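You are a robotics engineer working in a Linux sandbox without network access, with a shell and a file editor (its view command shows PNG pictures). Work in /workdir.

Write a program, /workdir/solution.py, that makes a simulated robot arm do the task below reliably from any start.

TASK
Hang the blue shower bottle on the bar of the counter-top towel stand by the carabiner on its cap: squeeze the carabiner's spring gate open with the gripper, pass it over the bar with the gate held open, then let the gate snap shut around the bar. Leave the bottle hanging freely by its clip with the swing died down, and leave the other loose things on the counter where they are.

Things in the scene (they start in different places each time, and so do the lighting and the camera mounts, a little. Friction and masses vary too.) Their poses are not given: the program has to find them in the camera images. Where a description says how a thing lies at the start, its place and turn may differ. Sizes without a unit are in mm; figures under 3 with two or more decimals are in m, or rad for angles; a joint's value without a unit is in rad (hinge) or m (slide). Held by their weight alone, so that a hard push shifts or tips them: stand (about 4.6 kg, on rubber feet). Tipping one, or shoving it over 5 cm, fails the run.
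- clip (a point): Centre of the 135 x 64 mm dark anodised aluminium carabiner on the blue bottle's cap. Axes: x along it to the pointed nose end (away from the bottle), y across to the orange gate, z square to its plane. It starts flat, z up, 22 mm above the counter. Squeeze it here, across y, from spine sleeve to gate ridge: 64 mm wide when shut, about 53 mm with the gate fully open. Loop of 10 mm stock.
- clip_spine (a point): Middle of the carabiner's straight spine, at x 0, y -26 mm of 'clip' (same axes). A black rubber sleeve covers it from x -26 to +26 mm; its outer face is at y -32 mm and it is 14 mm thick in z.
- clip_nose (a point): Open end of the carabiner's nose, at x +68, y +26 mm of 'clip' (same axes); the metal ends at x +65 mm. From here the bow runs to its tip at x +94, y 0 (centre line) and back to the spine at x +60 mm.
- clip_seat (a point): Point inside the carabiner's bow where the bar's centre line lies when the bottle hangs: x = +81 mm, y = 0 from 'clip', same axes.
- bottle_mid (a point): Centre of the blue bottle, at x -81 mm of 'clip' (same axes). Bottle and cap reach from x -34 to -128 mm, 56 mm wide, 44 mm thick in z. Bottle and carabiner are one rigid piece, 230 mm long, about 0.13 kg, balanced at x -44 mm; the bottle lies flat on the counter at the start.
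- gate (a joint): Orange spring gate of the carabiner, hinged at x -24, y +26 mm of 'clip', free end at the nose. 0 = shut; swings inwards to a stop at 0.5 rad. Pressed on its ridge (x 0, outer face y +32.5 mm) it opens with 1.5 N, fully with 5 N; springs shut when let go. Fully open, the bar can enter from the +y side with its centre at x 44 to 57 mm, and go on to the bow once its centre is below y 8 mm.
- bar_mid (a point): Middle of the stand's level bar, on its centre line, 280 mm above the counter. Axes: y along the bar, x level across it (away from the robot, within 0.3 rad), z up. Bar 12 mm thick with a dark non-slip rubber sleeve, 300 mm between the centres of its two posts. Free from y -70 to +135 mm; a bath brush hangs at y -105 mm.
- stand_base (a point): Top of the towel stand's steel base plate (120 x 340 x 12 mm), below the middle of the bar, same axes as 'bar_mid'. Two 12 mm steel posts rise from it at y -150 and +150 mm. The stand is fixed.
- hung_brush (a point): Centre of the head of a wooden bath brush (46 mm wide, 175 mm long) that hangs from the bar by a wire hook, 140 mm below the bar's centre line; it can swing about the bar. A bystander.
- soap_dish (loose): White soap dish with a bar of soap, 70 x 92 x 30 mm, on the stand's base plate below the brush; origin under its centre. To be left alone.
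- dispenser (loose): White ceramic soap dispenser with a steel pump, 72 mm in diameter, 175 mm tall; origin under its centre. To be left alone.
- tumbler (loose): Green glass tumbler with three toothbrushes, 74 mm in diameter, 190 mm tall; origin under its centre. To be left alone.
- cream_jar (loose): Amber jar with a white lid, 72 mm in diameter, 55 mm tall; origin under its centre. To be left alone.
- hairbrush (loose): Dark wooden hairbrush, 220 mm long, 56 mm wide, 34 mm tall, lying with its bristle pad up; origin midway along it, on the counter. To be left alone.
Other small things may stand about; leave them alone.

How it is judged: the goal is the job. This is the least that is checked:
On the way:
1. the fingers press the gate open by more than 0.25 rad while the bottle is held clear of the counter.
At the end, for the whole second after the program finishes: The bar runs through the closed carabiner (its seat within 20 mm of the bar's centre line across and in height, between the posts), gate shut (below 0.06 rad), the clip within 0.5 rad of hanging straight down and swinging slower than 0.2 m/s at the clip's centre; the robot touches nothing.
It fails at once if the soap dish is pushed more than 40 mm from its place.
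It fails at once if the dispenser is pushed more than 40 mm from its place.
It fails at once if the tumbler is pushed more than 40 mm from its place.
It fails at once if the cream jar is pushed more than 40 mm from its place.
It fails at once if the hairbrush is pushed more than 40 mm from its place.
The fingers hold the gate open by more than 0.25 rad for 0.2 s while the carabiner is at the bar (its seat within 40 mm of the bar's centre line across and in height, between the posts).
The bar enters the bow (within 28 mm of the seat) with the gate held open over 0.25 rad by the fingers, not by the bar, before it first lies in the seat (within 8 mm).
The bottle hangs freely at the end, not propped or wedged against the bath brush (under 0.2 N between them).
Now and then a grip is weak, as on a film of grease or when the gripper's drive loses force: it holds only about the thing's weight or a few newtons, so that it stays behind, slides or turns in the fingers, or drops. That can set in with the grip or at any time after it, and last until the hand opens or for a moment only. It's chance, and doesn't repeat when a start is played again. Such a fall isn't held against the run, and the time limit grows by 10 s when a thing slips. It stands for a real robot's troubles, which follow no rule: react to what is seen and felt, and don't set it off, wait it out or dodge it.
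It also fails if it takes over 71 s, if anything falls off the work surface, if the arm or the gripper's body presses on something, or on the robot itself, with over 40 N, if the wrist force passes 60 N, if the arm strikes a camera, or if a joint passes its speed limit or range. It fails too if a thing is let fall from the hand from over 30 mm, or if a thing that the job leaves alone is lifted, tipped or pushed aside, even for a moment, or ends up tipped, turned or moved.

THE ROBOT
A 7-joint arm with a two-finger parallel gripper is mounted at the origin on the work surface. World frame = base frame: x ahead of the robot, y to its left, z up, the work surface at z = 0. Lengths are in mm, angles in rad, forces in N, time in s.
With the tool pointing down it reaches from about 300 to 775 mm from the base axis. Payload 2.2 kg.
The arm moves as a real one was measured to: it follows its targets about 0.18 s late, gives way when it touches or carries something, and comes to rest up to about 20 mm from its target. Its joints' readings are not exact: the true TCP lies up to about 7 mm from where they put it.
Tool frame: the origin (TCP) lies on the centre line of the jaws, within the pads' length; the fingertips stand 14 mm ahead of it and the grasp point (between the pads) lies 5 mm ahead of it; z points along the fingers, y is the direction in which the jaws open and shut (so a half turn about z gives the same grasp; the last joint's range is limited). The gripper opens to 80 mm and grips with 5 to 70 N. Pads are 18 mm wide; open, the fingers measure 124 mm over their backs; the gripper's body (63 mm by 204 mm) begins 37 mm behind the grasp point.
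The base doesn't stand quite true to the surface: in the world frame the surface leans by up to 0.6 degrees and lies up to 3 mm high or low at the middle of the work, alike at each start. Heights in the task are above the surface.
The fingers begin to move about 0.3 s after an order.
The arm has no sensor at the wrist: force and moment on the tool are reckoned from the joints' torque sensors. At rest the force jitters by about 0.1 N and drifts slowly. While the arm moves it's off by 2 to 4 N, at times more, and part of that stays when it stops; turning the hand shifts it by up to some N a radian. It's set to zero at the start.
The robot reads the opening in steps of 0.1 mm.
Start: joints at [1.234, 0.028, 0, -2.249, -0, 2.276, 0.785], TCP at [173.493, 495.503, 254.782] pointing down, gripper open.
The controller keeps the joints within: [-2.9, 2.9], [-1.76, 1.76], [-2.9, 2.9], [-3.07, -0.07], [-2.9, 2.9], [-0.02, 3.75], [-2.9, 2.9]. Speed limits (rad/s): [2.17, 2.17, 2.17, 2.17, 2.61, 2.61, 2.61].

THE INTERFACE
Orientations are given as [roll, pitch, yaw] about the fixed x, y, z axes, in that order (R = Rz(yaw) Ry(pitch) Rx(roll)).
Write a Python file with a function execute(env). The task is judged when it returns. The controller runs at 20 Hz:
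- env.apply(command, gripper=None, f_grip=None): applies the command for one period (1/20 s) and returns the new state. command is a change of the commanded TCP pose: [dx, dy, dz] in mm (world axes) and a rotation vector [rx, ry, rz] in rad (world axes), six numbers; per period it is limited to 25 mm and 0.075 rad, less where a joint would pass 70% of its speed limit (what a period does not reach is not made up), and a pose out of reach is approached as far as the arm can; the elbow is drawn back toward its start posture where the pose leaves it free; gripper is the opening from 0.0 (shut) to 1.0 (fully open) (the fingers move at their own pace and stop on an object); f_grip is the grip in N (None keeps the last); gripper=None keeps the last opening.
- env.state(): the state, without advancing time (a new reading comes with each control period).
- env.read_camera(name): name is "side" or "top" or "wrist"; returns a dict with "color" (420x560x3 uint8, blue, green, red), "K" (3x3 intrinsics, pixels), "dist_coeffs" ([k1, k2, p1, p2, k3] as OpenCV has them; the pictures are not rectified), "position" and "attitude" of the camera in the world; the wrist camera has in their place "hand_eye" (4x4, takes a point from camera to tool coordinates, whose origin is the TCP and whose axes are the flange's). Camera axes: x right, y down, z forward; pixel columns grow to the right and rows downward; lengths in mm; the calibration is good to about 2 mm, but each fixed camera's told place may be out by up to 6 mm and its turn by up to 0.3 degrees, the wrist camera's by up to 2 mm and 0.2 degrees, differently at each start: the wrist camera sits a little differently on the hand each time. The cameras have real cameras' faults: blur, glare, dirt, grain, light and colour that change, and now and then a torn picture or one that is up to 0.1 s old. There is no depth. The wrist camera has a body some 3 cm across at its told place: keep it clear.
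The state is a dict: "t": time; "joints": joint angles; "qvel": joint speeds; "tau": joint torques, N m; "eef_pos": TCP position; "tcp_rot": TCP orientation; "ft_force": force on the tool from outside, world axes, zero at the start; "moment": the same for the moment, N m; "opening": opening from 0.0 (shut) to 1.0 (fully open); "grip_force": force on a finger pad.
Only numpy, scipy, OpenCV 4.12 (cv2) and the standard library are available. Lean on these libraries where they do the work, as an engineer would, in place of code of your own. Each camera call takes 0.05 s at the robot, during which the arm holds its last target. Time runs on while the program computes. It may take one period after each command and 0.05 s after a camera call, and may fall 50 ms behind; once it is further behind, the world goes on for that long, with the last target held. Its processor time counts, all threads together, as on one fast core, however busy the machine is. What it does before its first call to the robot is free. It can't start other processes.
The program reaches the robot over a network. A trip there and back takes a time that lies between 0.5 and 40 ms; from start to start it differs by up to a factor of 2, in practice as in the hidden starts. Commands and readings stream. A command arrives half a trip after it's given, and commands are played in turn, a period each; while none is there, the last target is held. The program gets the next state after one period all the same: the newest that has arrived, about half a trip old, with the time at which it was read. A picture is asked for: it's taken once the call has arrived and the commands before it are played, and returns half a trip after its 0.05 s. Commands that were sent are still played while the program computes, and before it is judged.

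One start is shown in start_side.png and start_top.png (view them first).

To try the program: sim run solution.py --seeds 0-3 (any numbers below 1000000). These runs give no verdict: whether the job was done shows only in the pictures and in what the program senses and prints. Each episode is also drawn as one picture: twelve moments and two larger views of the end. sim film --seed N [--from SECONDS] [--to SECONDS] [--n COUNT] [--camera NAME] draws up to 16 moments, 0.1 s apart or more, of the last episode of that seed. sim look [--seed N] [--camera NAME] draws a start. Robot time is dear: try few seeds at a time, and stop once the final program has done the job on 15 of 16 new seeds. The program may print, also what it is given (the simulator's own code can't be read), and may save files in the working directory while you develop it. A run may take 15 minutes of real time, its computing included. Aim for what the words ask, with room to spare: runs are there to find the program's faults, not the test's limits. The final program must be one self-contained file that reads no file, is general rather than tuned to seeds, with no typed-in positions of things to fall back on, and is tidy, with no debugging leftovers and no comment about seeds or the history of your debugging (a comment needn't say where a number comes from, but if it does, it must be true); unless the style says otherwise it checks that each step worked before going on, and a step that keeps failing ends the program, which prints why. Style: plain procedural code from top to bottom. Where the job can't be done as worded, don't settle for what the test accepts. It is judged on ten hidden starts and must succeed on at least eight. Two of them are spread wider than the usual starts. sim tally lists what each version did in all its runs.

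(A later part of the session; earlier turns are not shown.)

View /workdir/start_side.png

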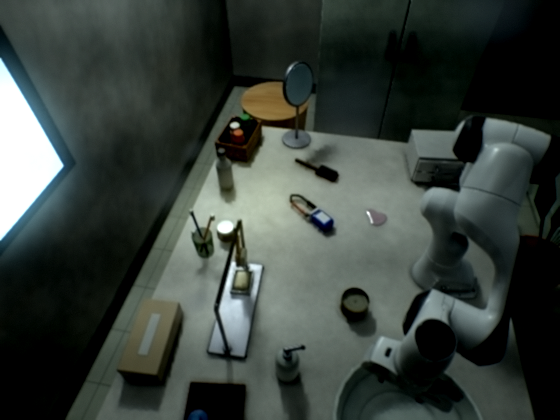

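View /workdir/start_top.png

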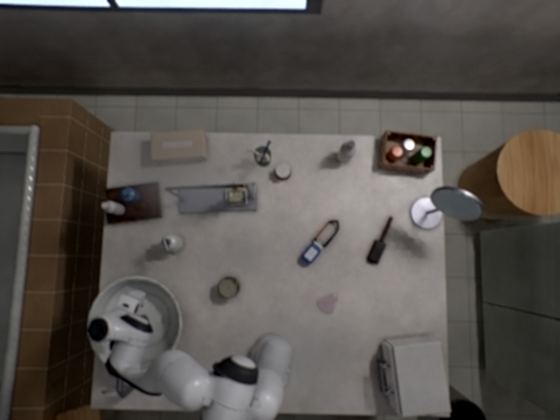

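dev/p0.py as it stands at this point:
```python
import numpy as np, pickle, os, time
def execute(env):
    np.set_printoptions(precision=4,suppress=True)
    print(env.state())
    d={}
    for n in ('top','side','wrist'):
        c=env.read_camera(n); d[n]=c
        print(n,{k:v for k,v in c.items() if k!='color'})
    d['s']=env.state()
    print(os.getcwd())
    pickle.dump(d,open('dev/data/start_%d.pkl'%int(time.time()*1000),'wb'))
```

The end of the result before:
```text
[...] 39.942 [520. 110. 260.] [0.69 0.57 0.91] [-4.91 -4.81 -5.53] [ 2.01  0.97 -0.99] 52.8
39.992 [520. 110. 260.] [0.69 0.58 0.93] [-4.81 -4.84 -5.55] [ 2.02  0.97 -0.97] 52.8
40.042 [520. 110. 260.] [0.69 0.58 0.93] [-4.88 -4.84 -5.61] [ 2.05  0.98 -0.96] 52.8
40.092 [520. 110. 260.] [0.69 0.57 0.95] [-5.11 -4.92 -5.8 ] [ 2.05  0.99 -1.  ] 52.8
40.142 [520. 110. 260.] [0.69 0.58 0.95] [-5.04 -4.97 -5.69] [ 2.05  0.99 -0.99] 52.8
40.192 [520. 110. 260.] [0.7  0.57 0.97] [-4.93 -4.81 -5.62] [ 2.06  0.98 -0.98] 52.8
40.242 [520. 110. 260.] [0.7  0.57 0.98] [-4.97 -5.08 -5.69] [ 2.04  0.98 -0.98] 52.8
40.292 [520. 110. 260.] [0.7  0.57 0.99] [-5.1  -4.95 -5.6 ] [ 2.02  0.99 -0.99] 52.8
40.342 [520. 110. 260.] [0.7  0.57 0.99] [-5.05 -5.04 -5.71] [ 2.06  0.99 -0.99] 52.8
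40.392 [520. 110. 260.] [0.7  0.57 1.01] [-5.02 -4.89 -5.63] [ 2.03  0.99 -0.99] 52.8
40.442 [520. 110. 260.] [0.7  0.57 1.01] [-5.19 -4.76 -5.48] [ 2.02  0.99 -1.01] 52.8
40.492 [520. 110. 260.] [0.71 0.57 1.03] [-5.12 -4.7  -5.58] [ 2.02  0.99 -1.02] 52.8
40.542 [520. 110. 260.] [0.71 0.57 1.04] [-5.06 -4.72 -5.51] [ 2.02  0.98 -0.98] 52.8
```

```bash
cd /workdir; rm dev/data/start_*; cat > dev/p0.py <<'E'
import numpy as np, pickle
def execute(env):
    d={n:env.read_camera(n) for n in ('top','side')}
    tag='%.2f'%d['top']['position'][0]
    print(tag)
    pickle.dump(d,open('dev/data/start_%s.pkl'%tag,'wb'))
E
sim run dev/p0.py --seeds 0-27 > dev/o.txt; python3 - <<'E'
import re,os,pickle,cv2,numpy as np
t=open('dev/o.txt').read()
for s,tag in re.findall(r'seed (\d+): ran.*?printed:\s+(\S+)',t,re.S):
    os.rename(f'dev/data/start_{tag}.pkl',f'dev/data/s{s}.pkl')
D=[pickle.load(open(f'dev/data/s{s}.pkl','rb')) for s in range(28)]
im=[d['top']['color'][110:340,90:460] for d in D[4:]]
im+=[im[0]*0]
cv2.imwrite('m.png',np.vstack([np.hstack(im[i:i+5]) for i in range(0,25,5)]))
im=[d['side']['color'][100:420,120:430] for d in D[4:]]
cv2.imwrite('m2.png',np.vstack([np.hstack(im[i:i+6]) for i in range(0,24,6)]))
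E
```

View /workdir/m.png

View /workdir/m2.png

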